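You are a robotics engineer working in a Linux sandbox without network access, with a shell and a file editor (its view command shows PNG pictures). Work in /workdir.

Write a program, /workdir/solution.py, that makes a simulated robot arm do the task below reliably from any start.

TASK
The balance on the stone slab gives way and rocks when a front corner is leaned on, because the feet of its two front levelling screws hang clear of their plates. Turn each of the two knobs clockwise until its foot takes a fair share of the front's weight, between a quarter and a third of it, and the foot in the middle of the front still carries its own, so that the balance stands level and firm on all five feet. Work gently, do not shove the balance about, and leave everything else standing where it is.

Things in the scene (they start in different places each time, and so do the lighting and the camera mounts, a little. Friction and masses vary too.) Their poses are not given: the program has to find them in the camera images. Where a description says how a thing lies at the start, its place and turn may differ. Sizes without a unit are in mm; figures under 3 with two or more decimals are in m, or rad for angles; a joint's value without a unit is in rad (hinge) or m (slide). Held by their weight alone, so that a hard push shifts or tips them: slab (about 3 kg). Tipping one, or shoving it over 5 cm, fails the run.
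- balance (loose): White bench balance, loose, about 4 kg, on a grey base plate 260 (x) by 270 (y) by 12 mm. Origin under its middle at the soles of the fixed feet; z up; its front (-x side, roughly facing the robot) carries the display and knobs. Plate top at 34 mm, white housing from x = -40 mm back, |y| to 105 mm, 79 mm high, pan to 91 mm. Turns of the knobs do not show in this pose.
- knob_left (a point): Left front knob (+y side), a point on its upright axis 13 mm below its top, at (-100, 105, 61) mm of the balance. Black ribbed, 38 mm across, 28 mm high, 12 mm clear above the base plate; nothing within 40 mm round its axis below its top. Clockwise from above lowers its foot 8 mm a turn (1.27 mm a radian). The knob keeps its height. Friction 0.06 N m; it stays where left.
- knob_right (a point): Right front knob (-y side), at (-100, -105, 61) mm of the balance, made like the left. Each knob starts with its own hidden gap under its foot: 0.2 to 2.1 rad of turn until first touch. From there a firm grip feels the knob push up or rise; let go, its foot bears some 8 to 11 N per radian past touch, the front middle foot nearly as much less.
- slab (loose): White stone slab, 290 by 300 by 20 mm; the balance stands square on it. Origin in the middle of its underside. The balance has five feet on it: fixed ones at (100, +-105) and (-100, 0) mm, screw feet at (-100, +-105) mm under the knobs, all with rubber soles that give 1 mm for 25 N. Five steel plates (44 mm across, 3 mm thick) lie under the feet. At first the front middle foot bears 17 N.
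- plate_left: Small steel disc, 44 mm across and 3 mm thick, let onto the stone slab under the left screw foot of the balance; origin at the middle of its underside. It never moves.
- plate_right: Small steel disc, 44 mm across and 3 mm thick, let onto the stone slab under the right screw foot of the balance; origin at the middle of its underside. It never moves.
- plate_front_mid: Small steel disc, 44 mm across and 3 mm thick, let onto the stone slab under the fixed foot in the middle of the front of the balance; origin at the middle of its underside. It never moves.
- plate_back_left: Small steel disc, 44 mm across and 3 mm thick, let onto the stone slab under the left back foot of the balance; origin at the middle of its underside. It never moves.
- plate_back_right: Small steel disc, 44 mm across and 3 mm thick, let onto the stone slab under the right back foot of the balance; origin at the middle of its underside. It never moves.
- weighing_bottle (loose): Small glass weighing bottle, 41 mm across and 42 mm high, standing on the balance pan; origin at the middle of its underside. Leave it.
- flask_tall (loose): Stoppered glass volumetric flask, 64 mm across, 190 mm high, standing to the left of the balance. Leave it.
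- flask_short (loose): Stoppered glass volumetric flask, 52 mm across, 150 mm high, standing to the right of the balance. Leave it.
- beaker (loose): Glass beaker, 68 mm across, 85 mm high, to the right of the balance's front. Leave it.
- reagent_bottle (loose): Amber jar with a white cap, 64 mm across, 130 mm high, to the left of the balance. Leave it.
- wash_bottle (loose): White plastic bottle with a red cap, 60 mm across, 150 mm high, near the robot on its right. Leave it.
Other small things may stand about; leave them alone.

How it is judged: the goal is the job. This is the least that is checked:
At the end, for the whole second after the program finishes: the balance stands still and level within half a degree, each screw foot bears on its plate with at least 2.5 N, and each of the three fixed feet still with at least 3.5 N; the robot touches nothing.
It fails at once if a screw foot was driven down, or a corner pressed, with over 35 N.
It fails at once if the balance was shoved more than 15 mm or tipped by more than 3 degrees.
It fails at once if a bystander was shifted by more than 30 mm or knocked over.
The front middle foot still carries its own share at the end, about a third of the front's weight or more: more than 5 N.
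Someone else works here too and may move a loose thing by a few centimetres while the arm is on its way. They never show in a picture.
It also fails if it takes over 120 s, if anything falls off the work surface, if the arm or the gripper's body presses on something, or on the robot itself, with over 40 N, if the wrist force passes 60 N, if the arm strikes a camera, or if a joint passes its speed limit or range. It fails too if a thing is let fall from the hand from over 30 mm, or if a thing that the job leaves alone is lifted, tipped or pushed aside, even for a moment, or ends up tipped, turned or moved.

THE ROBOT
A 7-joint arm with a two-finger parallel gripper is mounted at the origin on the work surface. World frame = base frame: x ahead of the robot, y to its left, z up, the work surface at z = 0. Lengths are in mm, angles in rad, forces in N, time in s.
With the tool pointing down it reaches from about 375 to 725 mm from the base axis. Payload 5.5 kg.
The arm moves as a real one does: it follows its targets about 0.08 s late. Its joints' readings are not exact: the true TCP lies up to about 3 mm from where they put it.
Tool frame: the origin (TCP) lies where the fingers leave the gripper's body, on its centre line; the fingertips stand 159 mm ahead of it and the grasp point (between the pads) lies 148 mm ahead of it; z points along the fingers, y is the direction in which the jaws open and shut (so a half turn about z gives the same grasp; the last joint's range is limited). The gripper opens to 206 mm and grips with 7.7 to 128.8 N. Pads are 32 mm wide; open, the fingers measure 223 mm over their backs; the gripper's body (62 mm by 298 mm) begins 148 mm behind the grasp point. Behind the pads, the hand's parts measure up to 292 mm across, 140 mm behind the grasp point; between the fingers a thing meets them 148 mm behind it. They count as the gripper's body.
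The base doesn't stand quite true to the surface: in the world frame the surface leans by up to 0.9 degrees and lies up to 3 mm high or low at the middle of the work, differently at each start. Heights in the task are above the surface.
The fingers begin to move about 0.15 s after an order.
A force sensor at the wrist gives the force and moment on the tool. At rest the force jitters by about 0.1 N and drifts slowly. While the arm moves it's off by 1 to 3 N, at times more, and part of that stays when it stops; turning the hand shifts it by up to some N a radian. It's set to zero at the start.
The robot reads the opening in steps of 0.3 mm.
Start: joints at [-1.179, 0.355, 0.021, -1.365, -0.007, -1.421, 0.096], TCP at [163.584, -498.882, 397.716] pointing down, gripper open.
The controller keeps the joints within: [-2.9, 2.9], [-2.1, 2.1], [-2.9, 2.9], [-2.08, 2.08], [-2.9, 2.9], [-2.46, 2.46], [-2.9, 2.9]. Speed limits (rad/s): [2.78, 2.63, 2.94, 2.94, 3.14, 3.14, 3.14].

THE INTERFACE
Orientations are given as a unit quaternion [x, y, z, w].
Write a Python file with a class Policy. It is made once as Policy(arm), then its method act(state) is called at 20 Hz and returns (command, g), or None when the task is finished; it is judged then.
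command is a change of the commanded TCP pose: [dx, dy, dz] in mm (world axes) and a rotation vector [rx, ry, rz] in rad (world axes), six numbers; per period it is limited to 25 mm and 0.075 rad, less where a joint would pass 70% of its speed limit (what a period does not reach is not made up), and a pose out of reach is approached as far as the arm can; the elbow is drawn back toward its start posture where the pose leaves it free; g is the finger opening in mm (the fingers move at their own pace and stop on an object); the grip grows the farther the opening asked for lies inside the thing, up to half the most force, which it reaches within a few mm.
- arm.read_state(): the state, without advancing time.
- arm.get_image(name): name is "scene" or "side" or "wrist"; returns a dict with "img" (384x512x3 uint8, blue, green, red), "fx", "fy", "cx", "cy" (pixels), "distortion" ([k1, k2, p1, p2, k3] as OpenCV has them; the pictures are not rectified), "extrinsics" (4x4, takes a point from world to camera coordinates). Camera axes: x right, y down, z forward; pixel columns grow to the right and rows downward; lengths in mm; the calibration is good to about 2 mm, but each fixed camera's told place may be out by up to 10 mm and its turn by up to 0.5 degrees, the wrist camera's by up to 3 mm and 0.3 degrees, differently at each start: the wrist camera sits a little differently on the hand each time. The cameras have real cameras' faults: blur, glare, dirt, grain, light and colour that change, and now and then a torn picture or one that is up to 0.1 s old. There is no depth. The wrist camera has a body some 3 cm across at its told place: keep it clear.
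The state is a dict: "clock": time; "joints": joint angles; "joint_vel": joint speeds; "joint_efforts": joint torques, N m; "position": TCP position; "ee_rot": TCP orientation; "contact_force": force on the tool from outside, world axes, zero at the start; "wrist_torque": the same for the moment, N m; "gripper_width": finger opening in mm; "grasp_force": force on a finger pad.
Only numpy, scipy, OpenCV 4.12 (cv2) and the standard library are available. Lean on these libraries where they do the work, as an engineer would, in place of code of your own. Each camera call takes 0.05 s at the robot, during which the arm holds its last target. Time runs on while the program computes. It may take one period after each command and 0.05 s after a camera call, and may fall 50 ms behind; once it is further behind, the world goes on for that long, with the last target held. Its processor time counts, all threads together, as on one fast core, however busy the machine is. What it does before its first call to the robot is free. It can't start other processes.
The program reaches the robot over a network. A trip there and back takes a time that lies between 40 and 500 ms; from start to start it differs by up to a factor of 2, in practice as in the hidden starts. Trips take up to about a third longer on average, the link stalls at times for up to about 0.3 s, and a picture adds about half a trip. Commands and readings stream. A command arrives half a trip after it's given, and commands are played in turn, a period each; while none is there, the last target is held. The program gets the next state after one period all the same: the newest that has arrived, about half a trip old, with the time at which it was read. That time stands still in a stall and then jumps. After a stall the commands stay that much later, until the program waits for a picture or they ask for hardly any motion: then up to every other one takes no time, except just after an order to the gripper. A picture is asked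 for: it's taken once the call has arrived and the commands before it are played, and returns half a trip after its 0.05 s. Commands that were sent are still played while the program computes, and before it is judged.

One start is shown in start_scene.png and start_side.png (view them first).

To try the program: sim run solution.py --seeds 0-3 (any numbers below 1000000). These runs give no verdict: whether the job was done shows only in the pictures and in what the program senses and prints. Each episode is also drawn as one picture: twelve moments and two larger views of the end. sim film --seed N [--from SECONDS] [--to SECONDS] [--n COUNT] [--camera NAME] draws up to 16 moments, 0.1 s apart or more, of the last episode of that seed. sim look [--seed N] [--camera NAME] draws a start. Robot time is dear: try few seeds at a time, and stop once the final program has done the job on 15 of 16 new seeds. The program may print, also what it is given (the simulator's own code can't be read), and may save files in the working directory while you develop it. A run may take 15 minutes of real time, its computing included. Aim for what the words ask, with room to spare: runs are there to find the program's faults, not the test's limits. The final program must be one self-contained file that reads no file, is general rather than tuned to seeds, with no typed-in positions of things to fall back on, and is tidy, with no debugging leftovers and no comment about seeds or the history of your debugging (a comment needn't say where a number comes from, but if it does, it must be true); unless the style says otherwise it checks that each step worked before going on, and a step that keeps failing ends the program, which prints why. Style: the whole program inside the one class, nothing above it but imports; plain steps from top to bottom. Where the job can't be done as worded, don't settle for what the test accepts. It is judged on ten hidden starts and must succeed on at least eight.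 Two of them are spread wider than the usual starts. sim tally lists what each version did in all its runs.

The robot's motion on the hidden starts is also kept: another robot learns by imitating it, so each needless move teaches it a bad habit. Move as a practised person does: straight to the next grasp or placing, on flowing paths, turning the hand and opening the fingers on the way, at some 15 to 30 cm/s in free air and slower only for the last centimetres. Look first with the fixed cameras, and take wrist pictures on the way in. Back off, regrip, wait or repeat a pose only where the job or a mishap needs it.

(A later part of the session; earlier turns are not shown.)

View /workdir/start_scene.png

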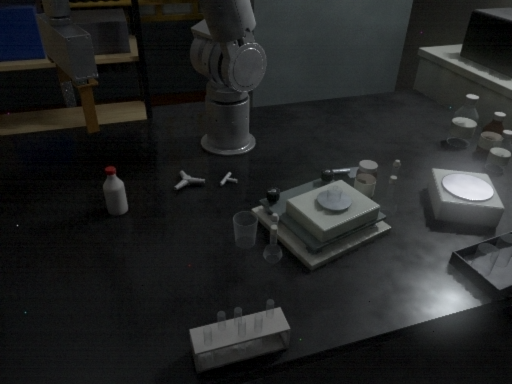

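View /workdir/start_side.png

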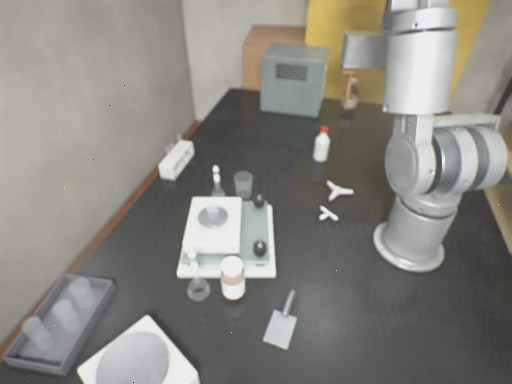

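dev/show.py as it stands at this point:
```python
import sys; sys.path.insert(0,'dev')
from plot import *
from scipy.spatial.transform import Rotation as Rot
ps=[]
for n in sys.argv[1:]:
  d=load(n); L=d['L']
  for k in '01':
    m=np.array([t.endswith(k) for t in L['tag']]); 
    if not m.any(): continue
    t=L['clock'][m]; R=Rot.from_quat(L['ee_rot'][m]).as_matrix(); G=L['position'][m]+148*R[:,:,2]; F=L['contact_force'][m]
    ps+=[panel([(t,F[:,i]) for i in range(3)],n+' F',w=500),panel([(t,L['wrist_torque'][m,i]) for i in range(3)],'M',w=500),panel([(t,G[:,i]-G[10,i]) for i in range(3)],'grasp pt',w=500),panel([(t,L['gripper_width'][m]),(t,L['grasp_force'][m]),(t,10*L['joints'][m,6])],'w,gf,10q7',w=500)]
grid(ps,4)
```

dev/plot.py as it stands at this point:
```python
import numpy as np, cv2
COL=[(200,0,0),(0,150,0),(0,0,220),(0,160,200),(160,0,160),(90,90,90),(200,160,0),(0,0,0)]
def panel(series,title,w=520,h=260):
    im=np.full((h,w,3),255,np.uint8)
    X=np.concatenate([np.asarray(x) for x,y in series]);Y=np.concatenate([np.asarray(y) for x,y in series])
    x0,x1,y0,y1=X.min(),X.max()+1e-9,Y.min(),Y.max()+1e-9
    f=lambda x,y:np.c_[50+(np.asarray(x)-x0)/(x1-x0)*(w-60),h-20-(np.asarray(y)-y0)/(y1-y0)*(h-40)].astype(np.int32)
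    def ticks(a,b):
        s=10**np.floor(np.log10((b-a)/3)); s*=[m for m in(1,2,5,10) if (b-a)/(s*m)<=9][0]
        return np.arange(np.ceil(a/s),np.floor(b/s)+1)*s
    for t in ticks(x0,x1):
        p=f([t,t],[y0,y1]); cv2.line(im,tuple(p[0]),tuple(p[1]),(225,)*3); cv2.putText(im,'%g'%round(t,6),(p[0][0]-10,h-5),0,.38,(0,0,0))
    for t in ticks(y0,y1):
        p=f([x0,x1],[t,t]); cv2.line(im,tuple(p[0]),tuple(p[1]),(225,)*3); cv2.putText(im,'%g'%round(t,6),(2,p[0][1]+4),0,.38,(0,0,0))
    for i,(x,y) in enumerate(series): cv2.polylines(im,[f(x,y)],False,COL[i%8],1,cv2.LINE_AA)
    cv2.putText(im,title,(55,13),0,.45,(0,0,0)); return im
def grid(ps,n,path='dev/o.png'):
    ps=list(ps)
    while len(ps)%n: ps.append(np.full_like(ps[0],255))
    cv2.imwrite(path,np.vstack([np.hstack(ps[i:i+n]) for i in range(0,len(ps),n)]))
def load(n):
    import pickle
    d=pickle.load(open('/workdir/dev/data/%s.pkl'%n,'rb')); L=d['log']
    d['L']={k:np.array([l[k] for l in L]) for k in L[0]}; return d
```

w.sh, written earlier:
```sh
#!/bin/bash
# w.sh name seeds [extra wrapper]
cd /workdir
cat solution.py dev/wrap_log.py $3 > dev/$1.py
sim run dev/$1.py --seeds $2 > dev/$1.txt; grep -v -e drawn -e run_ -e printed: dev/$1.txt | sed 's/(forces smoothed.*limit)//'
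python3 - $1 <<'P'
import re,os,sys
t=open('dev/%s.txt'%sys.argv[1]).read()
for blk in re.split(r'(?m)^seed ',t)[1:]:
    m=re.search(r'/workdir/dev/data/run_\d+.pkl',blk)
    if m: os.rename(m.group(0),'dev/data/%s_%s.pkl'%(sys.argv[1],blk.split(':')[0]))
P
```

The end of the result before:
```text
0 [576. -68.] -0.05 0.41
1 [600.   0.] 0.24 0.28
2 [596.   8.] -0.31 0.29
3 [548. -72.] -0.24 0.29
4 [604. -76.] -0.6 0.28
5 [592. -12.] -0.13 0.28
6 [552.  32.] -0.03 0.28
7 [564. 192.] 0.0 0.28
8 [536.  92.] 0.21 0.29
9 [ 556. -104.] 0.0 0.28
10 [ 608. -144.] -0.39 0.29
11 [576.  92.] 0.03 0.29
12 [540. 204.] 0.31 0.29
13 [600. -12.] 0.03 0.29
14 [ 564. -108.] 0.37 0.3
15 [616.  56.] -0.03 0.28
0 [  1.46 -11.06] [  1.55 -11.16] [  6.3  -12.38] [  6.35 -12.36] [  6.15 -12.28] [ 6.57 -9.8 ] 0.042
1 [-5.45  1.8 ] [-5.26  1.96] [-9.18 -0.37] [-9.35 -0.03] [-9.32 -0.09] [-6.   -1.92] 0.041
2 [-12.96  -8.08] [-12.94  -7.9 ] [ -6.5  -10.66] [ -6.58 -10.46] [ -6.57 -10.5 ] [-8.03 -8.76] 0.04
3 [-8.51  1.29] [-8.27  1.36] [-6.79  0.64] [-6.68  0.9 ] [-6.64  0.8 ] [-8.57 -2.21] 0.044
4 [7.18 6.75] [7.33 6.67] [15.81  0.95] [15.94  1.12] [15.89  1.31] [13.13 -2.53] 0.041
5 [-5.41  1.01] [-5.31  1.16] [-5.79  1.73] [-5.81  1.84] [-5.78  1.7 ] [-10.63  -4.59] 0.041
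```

```bash
cd /workdir; dev/w.sh a 0-3; python3 dev/show.py a_0 a_1 a_3
```

View /workdir/dev/o.png

```text
seed 0: ran (27.47 s, 0.28 s of it while the program computed)
  peaks : {'wrist_N': 7.15, 'joint_speed': 0.45}
      knob [ 470.8 -178.1] shift [  0. -10.] e [-0.8 -0.3] turned 1.124 rem (np.float64(-0.00992561887868293), None) Fmax [6.2 5.  5.4]
    The right foot bears about 6.2 N (aim 6.0 N).
      knob [486.3  30.6] shift [  5. -11.] e [-0.8 -0.3] turned 2.075 rem (np.float64(-0.01143146657335814), None) Fmax [5.4 6.  4. ]
    The left foot bears about 5.2 N (aim 5.0 N).
    Both screw feet are set.
seed 1: ran (25.15 s, 0.18 s of it while the program computed)
  peaks : {'wrist_N': 7.5, 'joint_speed': 0.43}
      knob [ 524.9 -125.2] shift [-2.  0.] e [0.2 1.8] turned 0.990 rem (np.float64(-0.011352061121933876), None) Fmax [6.1 5.4 3.6]
    The right foot bears about 6.2 N (aim 6.0 N).
      knob [472.5  77.7] shift [-6. -1.] e [0.2 1.8] turned 1.361 rem (np.float64(-0.01216957828666465), None) Fmax [5.8 5.9 5.8]
    The left foot bears about 5.2 N (aim 5.0 N).
    Both screw feet are set.
seed 2: ran (24.31 s, 0.26 s of it while the program computed)
  peaks : {'wrist_N': 7.48, 'joint_speed': 0.46}
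      knob [452.8 -68.1] shift [-16.  -7.] e [ 0.1 -1. ] turned 0.936 rem (np.float64(-0.022151505353101508), None) Fmax [5.5 5.6 6.6]
    The right foot bears about 6.3 N (aim 6.0 N).
      knob [524.  128.7] shift [ -9. -10.] e [ 0.1 -1. ] turned 1.211 rem (np.float64(-0.007105083754167296), None) Fmax [2.3 6.4 3.8]
    The left foot bears about 5.1 N (aim 5.0 N).
    Both screw feet are set.
seed 3: ran (22.97 s, 0.24 s of it while the program computed)
  peaks : {'wrist_N': 8.1, 'joint_speed': 0.44}
      knob [ 413.9 -146.2] shift [-12.   5.] e [ 2.  -0.2] turned 0.888 rem (np.float64(-0.02922022520101364), None) Fmax [5.9 3.  6.7]
    The right foot bears about 6.4 N (aim 6.0 N).
      knob [465.4  56.9] shift [-10.   3.] e [ 2.  -0.2] turned 1.275 rem (np.float64(-0.016757716661407462), None) Fmax [5.7 3.6 3.1]
    The left foot bears about 5.2 N (aim 5.0 N).
    Both screw feet are set.
4 run
```

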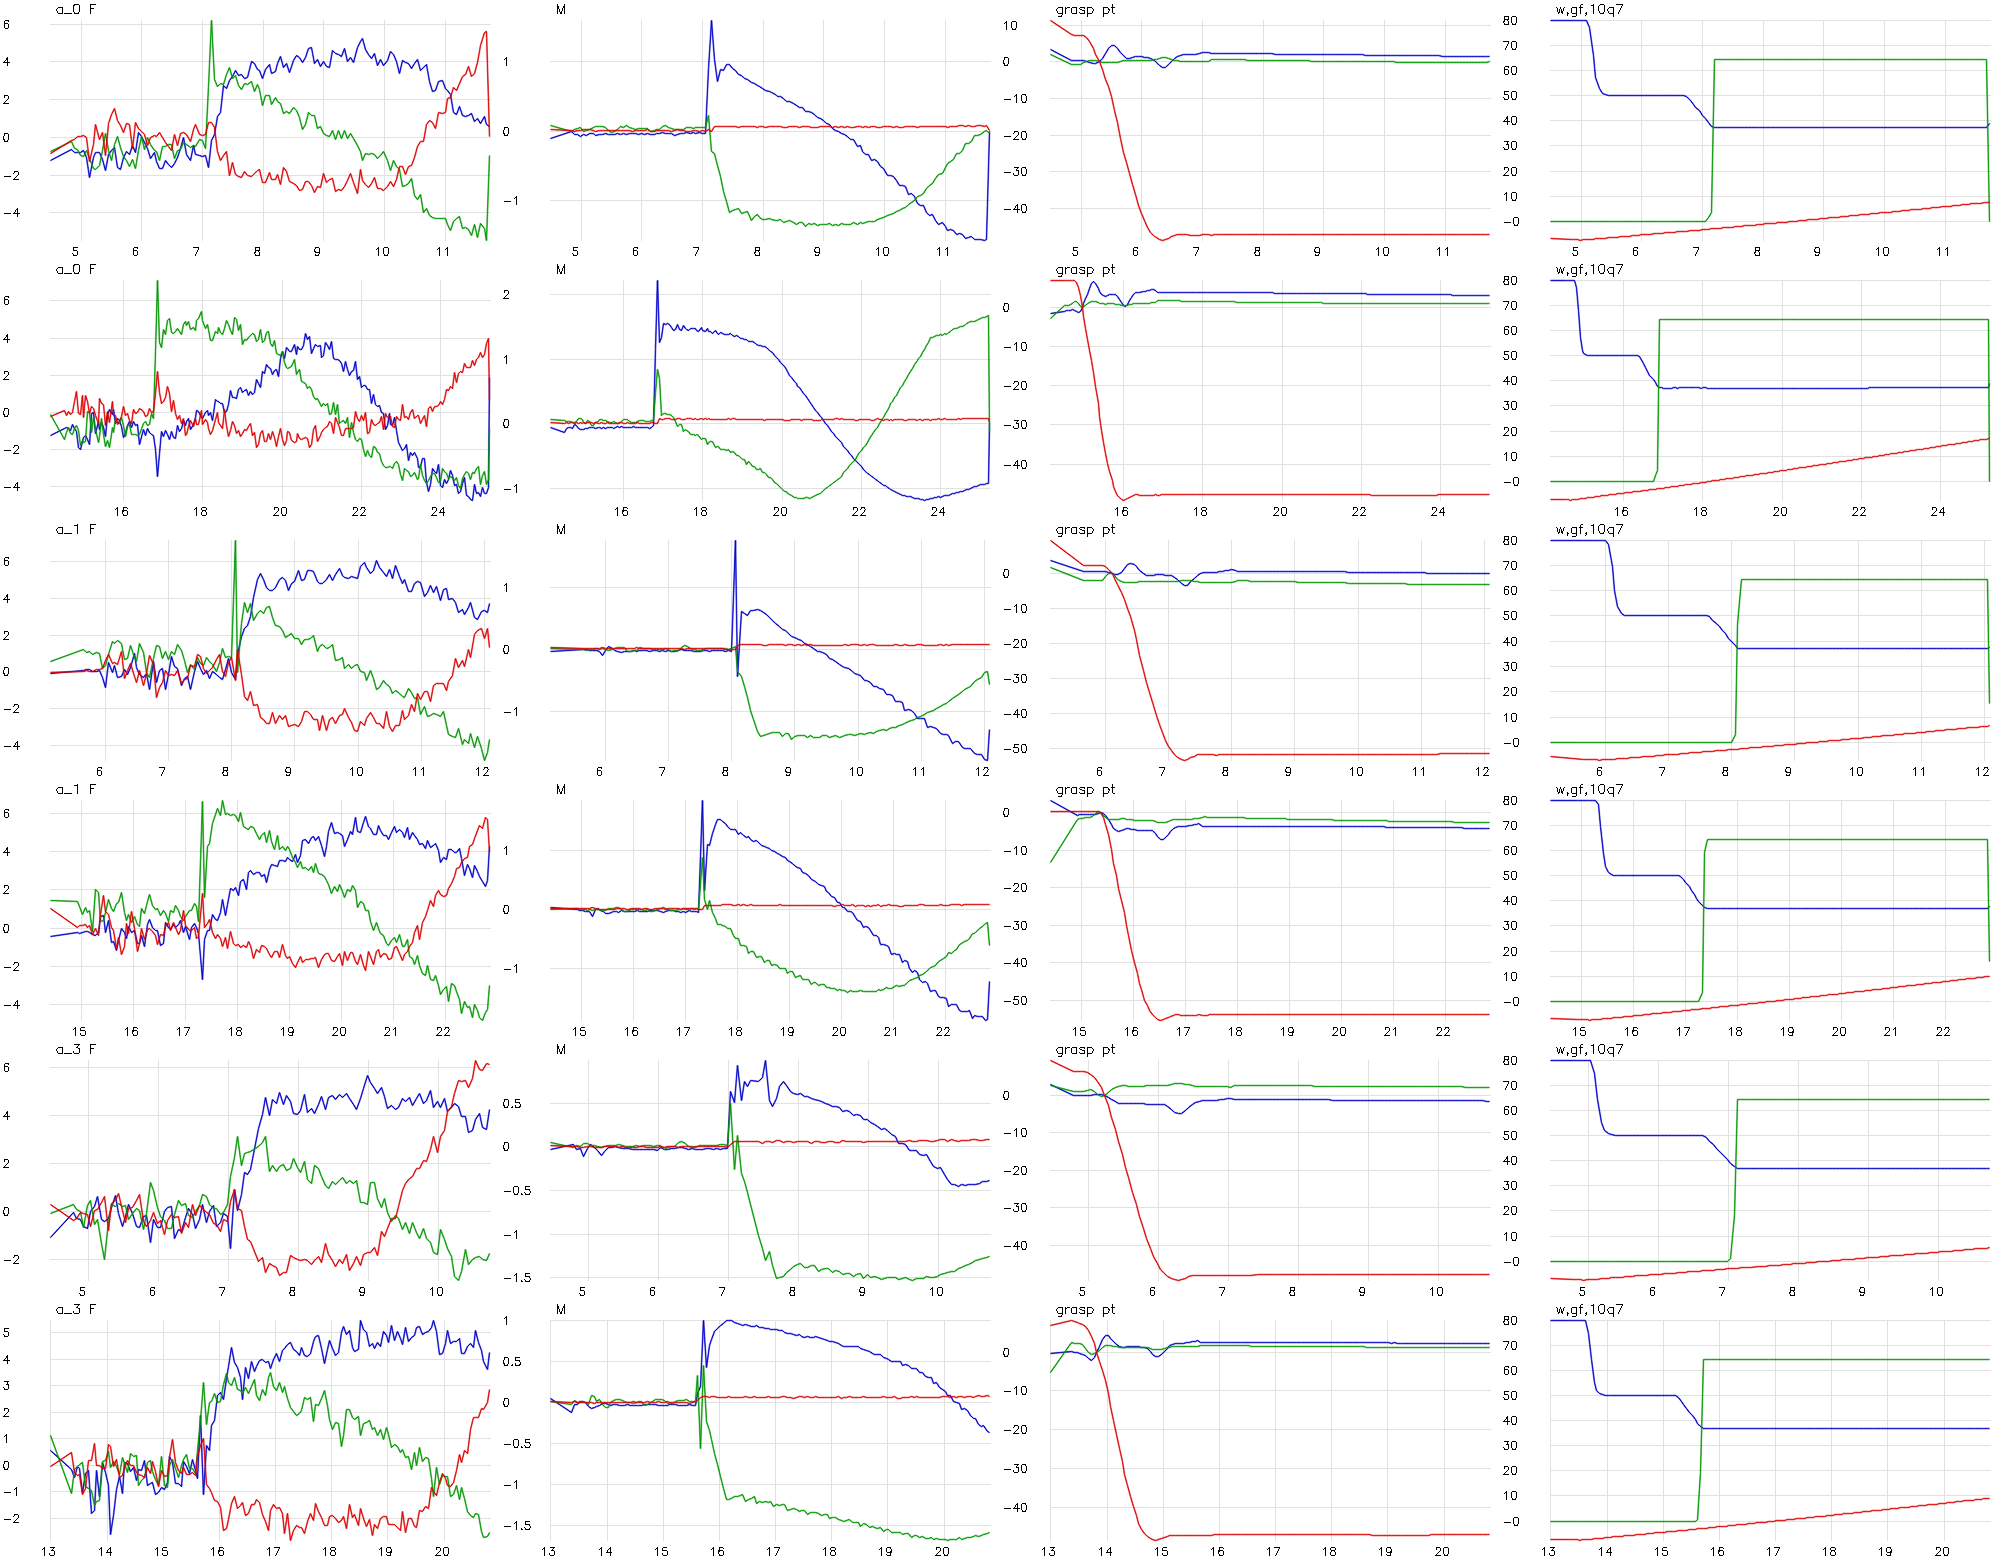

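```bash
cd /workdir; cat > dev/wrap_audit.py <<'E'
class Audit(Logged):
    def steps(s):
        yield from super().steps()
        for side in (1,-1):
            knob=s.knob_place(side)
            seen=yield from s.look_from(knob,30,np.arctan2(knob[1],knob[0])+.3)
            knob=seen-s.spin(s.yaw)@s.camera_error
            p0=s.position; p1=np.r_[knob,84+148]; s.opening=50
            for i in range(1,75): yield s.order(p0+(p1-p0)*s.ease(i/np.array([9,9,24])),s.yaw)
            s.tag='apre%d'%(side>0)
            for i in range(15): yield s.order(p1,s.yaw)
            F0=np.mean([r['force'] for r in s.readings[-10:]],0); s.tag='aclose%d'%(side>0)
            for i in range(30): s.opening=max(33,s.opening-1); yield s.order(p1,s.yaw)
            s.tag='audit%d'%(side>0)
            for d,stop in ((-.01,lambda f:f<-99 or f>5),(.015,lambda f:f<-14.5),(-.015,lambda f:f>0)):
                for i in range(250):
                    if stop(s.readings[-1]['force'][2]-F0[2]): break
                    yield s.order(s.position+[0,0,d],s.yaw)
            s.tag=''; s.opening=50
            for i in range(8): yield s.order(s.position,s.yaw)
        yield from s.lift_clear()
Policy=Audit
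E
dev/w.sh b 4-7 dev/wrap_audit.py
cat > dev/aud.py <<'E'
import sys; sys.path.insert(0,'dev')
from plot import *
from scipy.spatial.transform import Rotation as Rot
from scipy import optimize, ndimage
np.set_printoptions(precision=3,suppress=True,linewidth=200)
FEET=np.array([[1,100,105],[1,100,-105],[1,-100,0],[1,-100,-105],[1,-100,105.]])
def solve(pre,k,Fb,side):
    # pre: loads at rest; Fb: force on the balance at the knob
    kn=np.array([1,-100,105*side]); W=Fb[:,2:]*kn-61*np.c_[0*Fb[:,0],Fb[:,0],Fb[:,1]]
    on=np.ones((len(Fb),5))
    for it in range(8):
        K=np.einsum('nf,fi,fj->nij',on*k,FEET,FEET)+np.diag([1e-3,10,10])
        x=np.linalg.solve(K,(W-((1-on)*pre)@FEET)[...,None])[...,0]
        on=(pre-k*(x@FEET.T)>0)*1.
    return x@kn
ps=[]
for n in sys.argv[1:]:
    d=load(n); L=d['L']; _,iu=np.unique(L['clock'],return_index=True); L={a:b[iu] for a,b in L.items()}
    R=Rot.from_quat(L['ee_rot']).as_matrix(); G=L['position']+148*R[:,:,2]; B=Rot.from_euler('z',d['extra']['pose'][2]).as_matrix()
    D=[]
    for k in (0,1):
        m=L['tag']=='audit%d'%k; F=(L['contact_force'][m]-L['contact_force'][L['tag']=='apre%d'%k].mean(0))@B
        f=lambda a:ndimage.gaussian_filter1d(a,2,axis=0,mode='nearest')
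        D.append((-f(F),f(G[m,2]-G[m,2][0]),2*k-1))
    def mod(x,j):
        Fb,z,side=D[j]; FR,FL,W,k,cg=x[:5]
        pre=np.array([11-(FL-FR)/2,11+(FL-FR)/2,W-FR-FL,FR,FL])
        return solve(pre,k,Fb,side)+cg*Fb[:,2]+x[5+j]
    r=optimize.least_squares(lambda x:np.concatenate([mod(x,j)-D[j][1] for j in (0,1)]),[5,5,17,25,.008,0,0],loss='soft_l1',f_scale=.02)
    x=r.x; print(n,'right %.2f left %.2f mid %.2f  front %.1f k %.1f cg %.4f rms %.3f'%(x[0],x[1],x[2]-x[0]-x[1],x[2],x[3],x[4],r.fun.std()),'shares',x[:2]/x[2])
    for j in (0,1): ps+=[panel([(D[j][0][:,2],D[j][1]),(D[j][0][:,2],mod(x,j))],n+' z vs pull',w=500,h=350),panel([(D[j][0][:,2],D[j][0][:,i]) for i in (0,1)],'lat',w=500,h=350)]
grid(ps[:16],4)
E
python3 dev/aud.py b_4 b_5 b_6 b_7
```

View /workdir/dev/o.png

```text
seed 4: ran (73.56 s, 0.17 s of it while the program computed)
  peaks : {'wrist_N': 21.0, 'joint_speed': 0.43}
      knob [ 466.  -100.2] shift [4. 6.] e [ 1.7 -0.2] turned 1.348 rem (np.float64(-0.00982863014180202), None) Fmax [5.6 5.1 3.4]
    The right foot bears about 6.2 N (aim 6.0 N).
      knob [594.  67.] shift [13. -0.] e [ 1.7 -0.2] turned 0.938 rem (np.float64(-0.014460658915642077), None) Fmax [5.5 3.6 3.1]
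    The left foot bears about 5.2 N (aim 5.0 N).
    Both screw feet are set.
seed 5: ran (79.84 s, 0.19 s of it while the program computed)
  peaks : {'wrist_N': 20.81, 'joint_speed': 0.45}
      knob [ 471.3 -103.6] shift [-8. -1.] e [ 4.7 -1.1] turned 1.602 rem (np.float64(-0.003671397908544094), None) Fmax [5.4 5.6 7.5]
    The right foot bears about 6.1 N (aim 6.0 N).
      knob [499.5 103.7] shift [-7. -1.] e [ 4.7 -1.1] turned 1.525 rem (np.float64(-0.006543374671548419), None) Fmax [2.6 6.  4.3]
    The left foot bears about 5.1 N (aim 5.0 N).
    Both screw feet are set.
seed 6: ran (71.32 s, 0.19 s of it while the program computed)
  peaks : {'wrist_N': 20.97, 'joint_speed': 0.45}
      knob [445.5 -74. ] shift [-4. -4.] e [-0.3 -0.7] turned 0.863 rem (np.float64(-0.00396453204790248), None) Fmax [6.2 3.7 3.4]
    The right foot bears about 6.1 N (aim 6.0 N).
      knob [451.8 135.3] shift [-3. -4.] e [-0.3 -0.7] turned 1.748 rem (np.float64(-0.014404389475431545), None) Fmax [5.7 5.2 6.7]
    The left foot bears about 5.2 N (aim 5.0 N).
    Both screw feet are set.
seed 7: ran (91.36 s, 0.18 s of it while the program computed)
  peaks : {'wrist_N': 18.62, 'joint_speed': 0.45}
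      knob [456.7  82.5] shift [-7. -5.] e [0.2 0.5] turned 2.017 rem (np.float64(-0.013430130821218356), None) Fmax [ 6.3  5.4 10.1]
    The right foot bears about 6.2 N (aim 6.0 N).
      knob [459.4 291.9] shift [-5. -5.] e [0.2 0.5] turned 2.313 rem (np.float64(-0.014284357092875677), None) Fmax [4.4 5.7 6.3]
    The left foot bears about 5.2 N (aim 5.0 N).
    Both screw feet are set.
4 run
b_4 right 6.77 left 8.59 mid 44.29  front 59.7 k 7.0 cg -0.0456 rms 0.045 shares [0.114 0.144]
b_5 right 4.91 left 6.76 mid 39.74  front 51.4 k 16.4 cg -0.0020 rms 0.016 shares [0.096 0.132]
b_6 right 5.26 left 7.65 mid 46.07  front 59.0 k 15.9 cg -0.0025 rms 0.026 shares [0.089 0.13 ]
b_7 right 5.74 left 5.86 mid 42.17  front 53.8 k 23.4 cg 0.0080 rms 0.004 shares [0.107 0.109]
```

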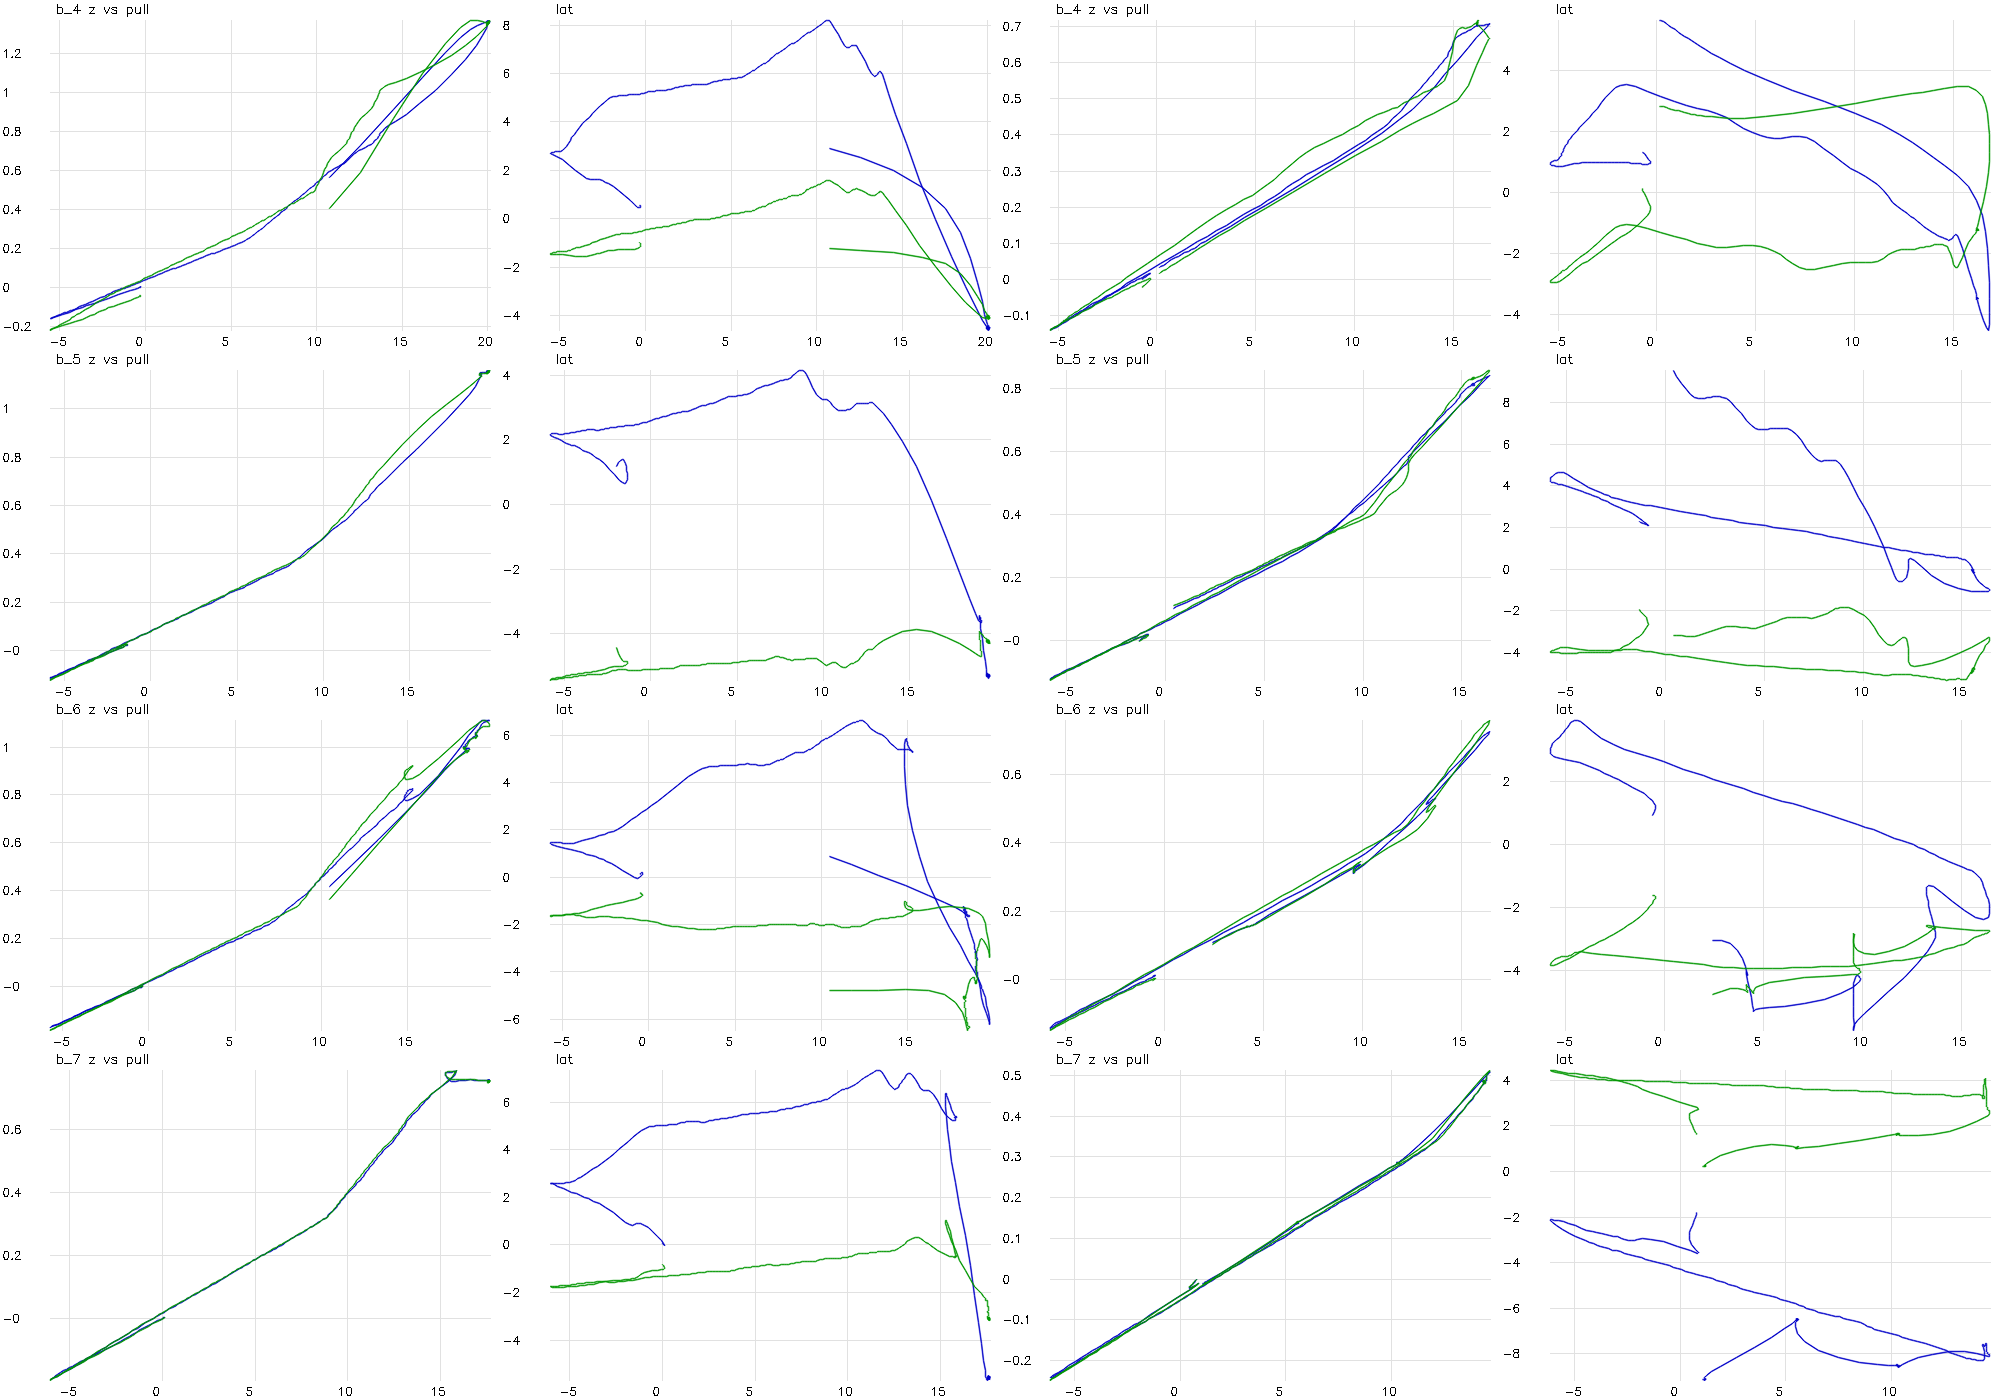

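```bash
cd /workdir; python3 - <<'E'
s=open('dev/aud.py').read()
s=s.replace("def solve(pre,k,Fb,side):","def solve(pre,k,Fb,side,Mb,d,kr):")
s=s.replace("W=Fb[:,2:]*kn-61*np.c_[0*Fb[:,0],Fb[:,0],Fb[:,1]]","W=Fb[:,2:]*kn+np.c_[0*Fb[:,0],-(Mb[:,1]+d*Fb[:,0]),Mb[:,0]-d*Fb[:,1]]")
s=s.replace("np.diag([1e-3,10,10])","np.diag([1e-3,kr,kr])")
s=s.replace("D.append((-f(F),f(G[m,2]-G[m,2][0]),2*k-1))","M=(L['wrist_torque'][m]-L['wrist_torque'][L['tag']=='apre%d'%k].mean(0))@B\n        D.append((-f(F),f(G[m,2]-G[m,2][0]),2*k-1,-1000*f(M)))")
s=s.replace("Fb,z,side=D[j]","Fb,z,side,Mb=D[j]").replace("solve(pre,k,Fb,side)+","solve(pre,k,Fb,side,Mb,x[7],10)+")
s=s.replace("[5,5,17,25,.008,0,0],","[5,5,25,25,.008,0,0,340],x_scale=[1,1,1,1,.001,.01,.01,10],").replace("'shares',x[:2]/x[2]","'d',x[7]")
s=s.replace("panel([(D[j][0][:,2],D[j][0][:,i]) for i in (0,1)],'lat'","panel([(D[j][0][:,2],D[j][3][:,1]+290*D[j][0][:,0]),(D[j][0][:,2],D[j][3][:,0]-290*D[j][0][:,1])],'My,Mx'")
open('dev/aud.py','w').write(s)
E
python3 dev/aud.py b_4 b_5 b_6 b_7
```

View /workdir/dev/o.png

```text
b_4 right 3.05 left 7.92 mid 107.49  front 118.5 k 19.1 cg 0.0042 rms 0.018 d 275.81917873196545
b_5 right 5.18 left 5.74 mid 12.29  front 23.2 k 17.9 cg 0.0022 rms 0.012 d 307.83092137465906
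b_6 right 4.31 left 6.64 mid 34.69  front 45.6 k 18.8 cg 0.0014 rms 0.012 d 313.3893087199827
b_7 right 5.69 left 5.78 mid 9.48  front 21.0 k 21.7 cg 0.0061 rms 0.004 d 349.24523547598176
```

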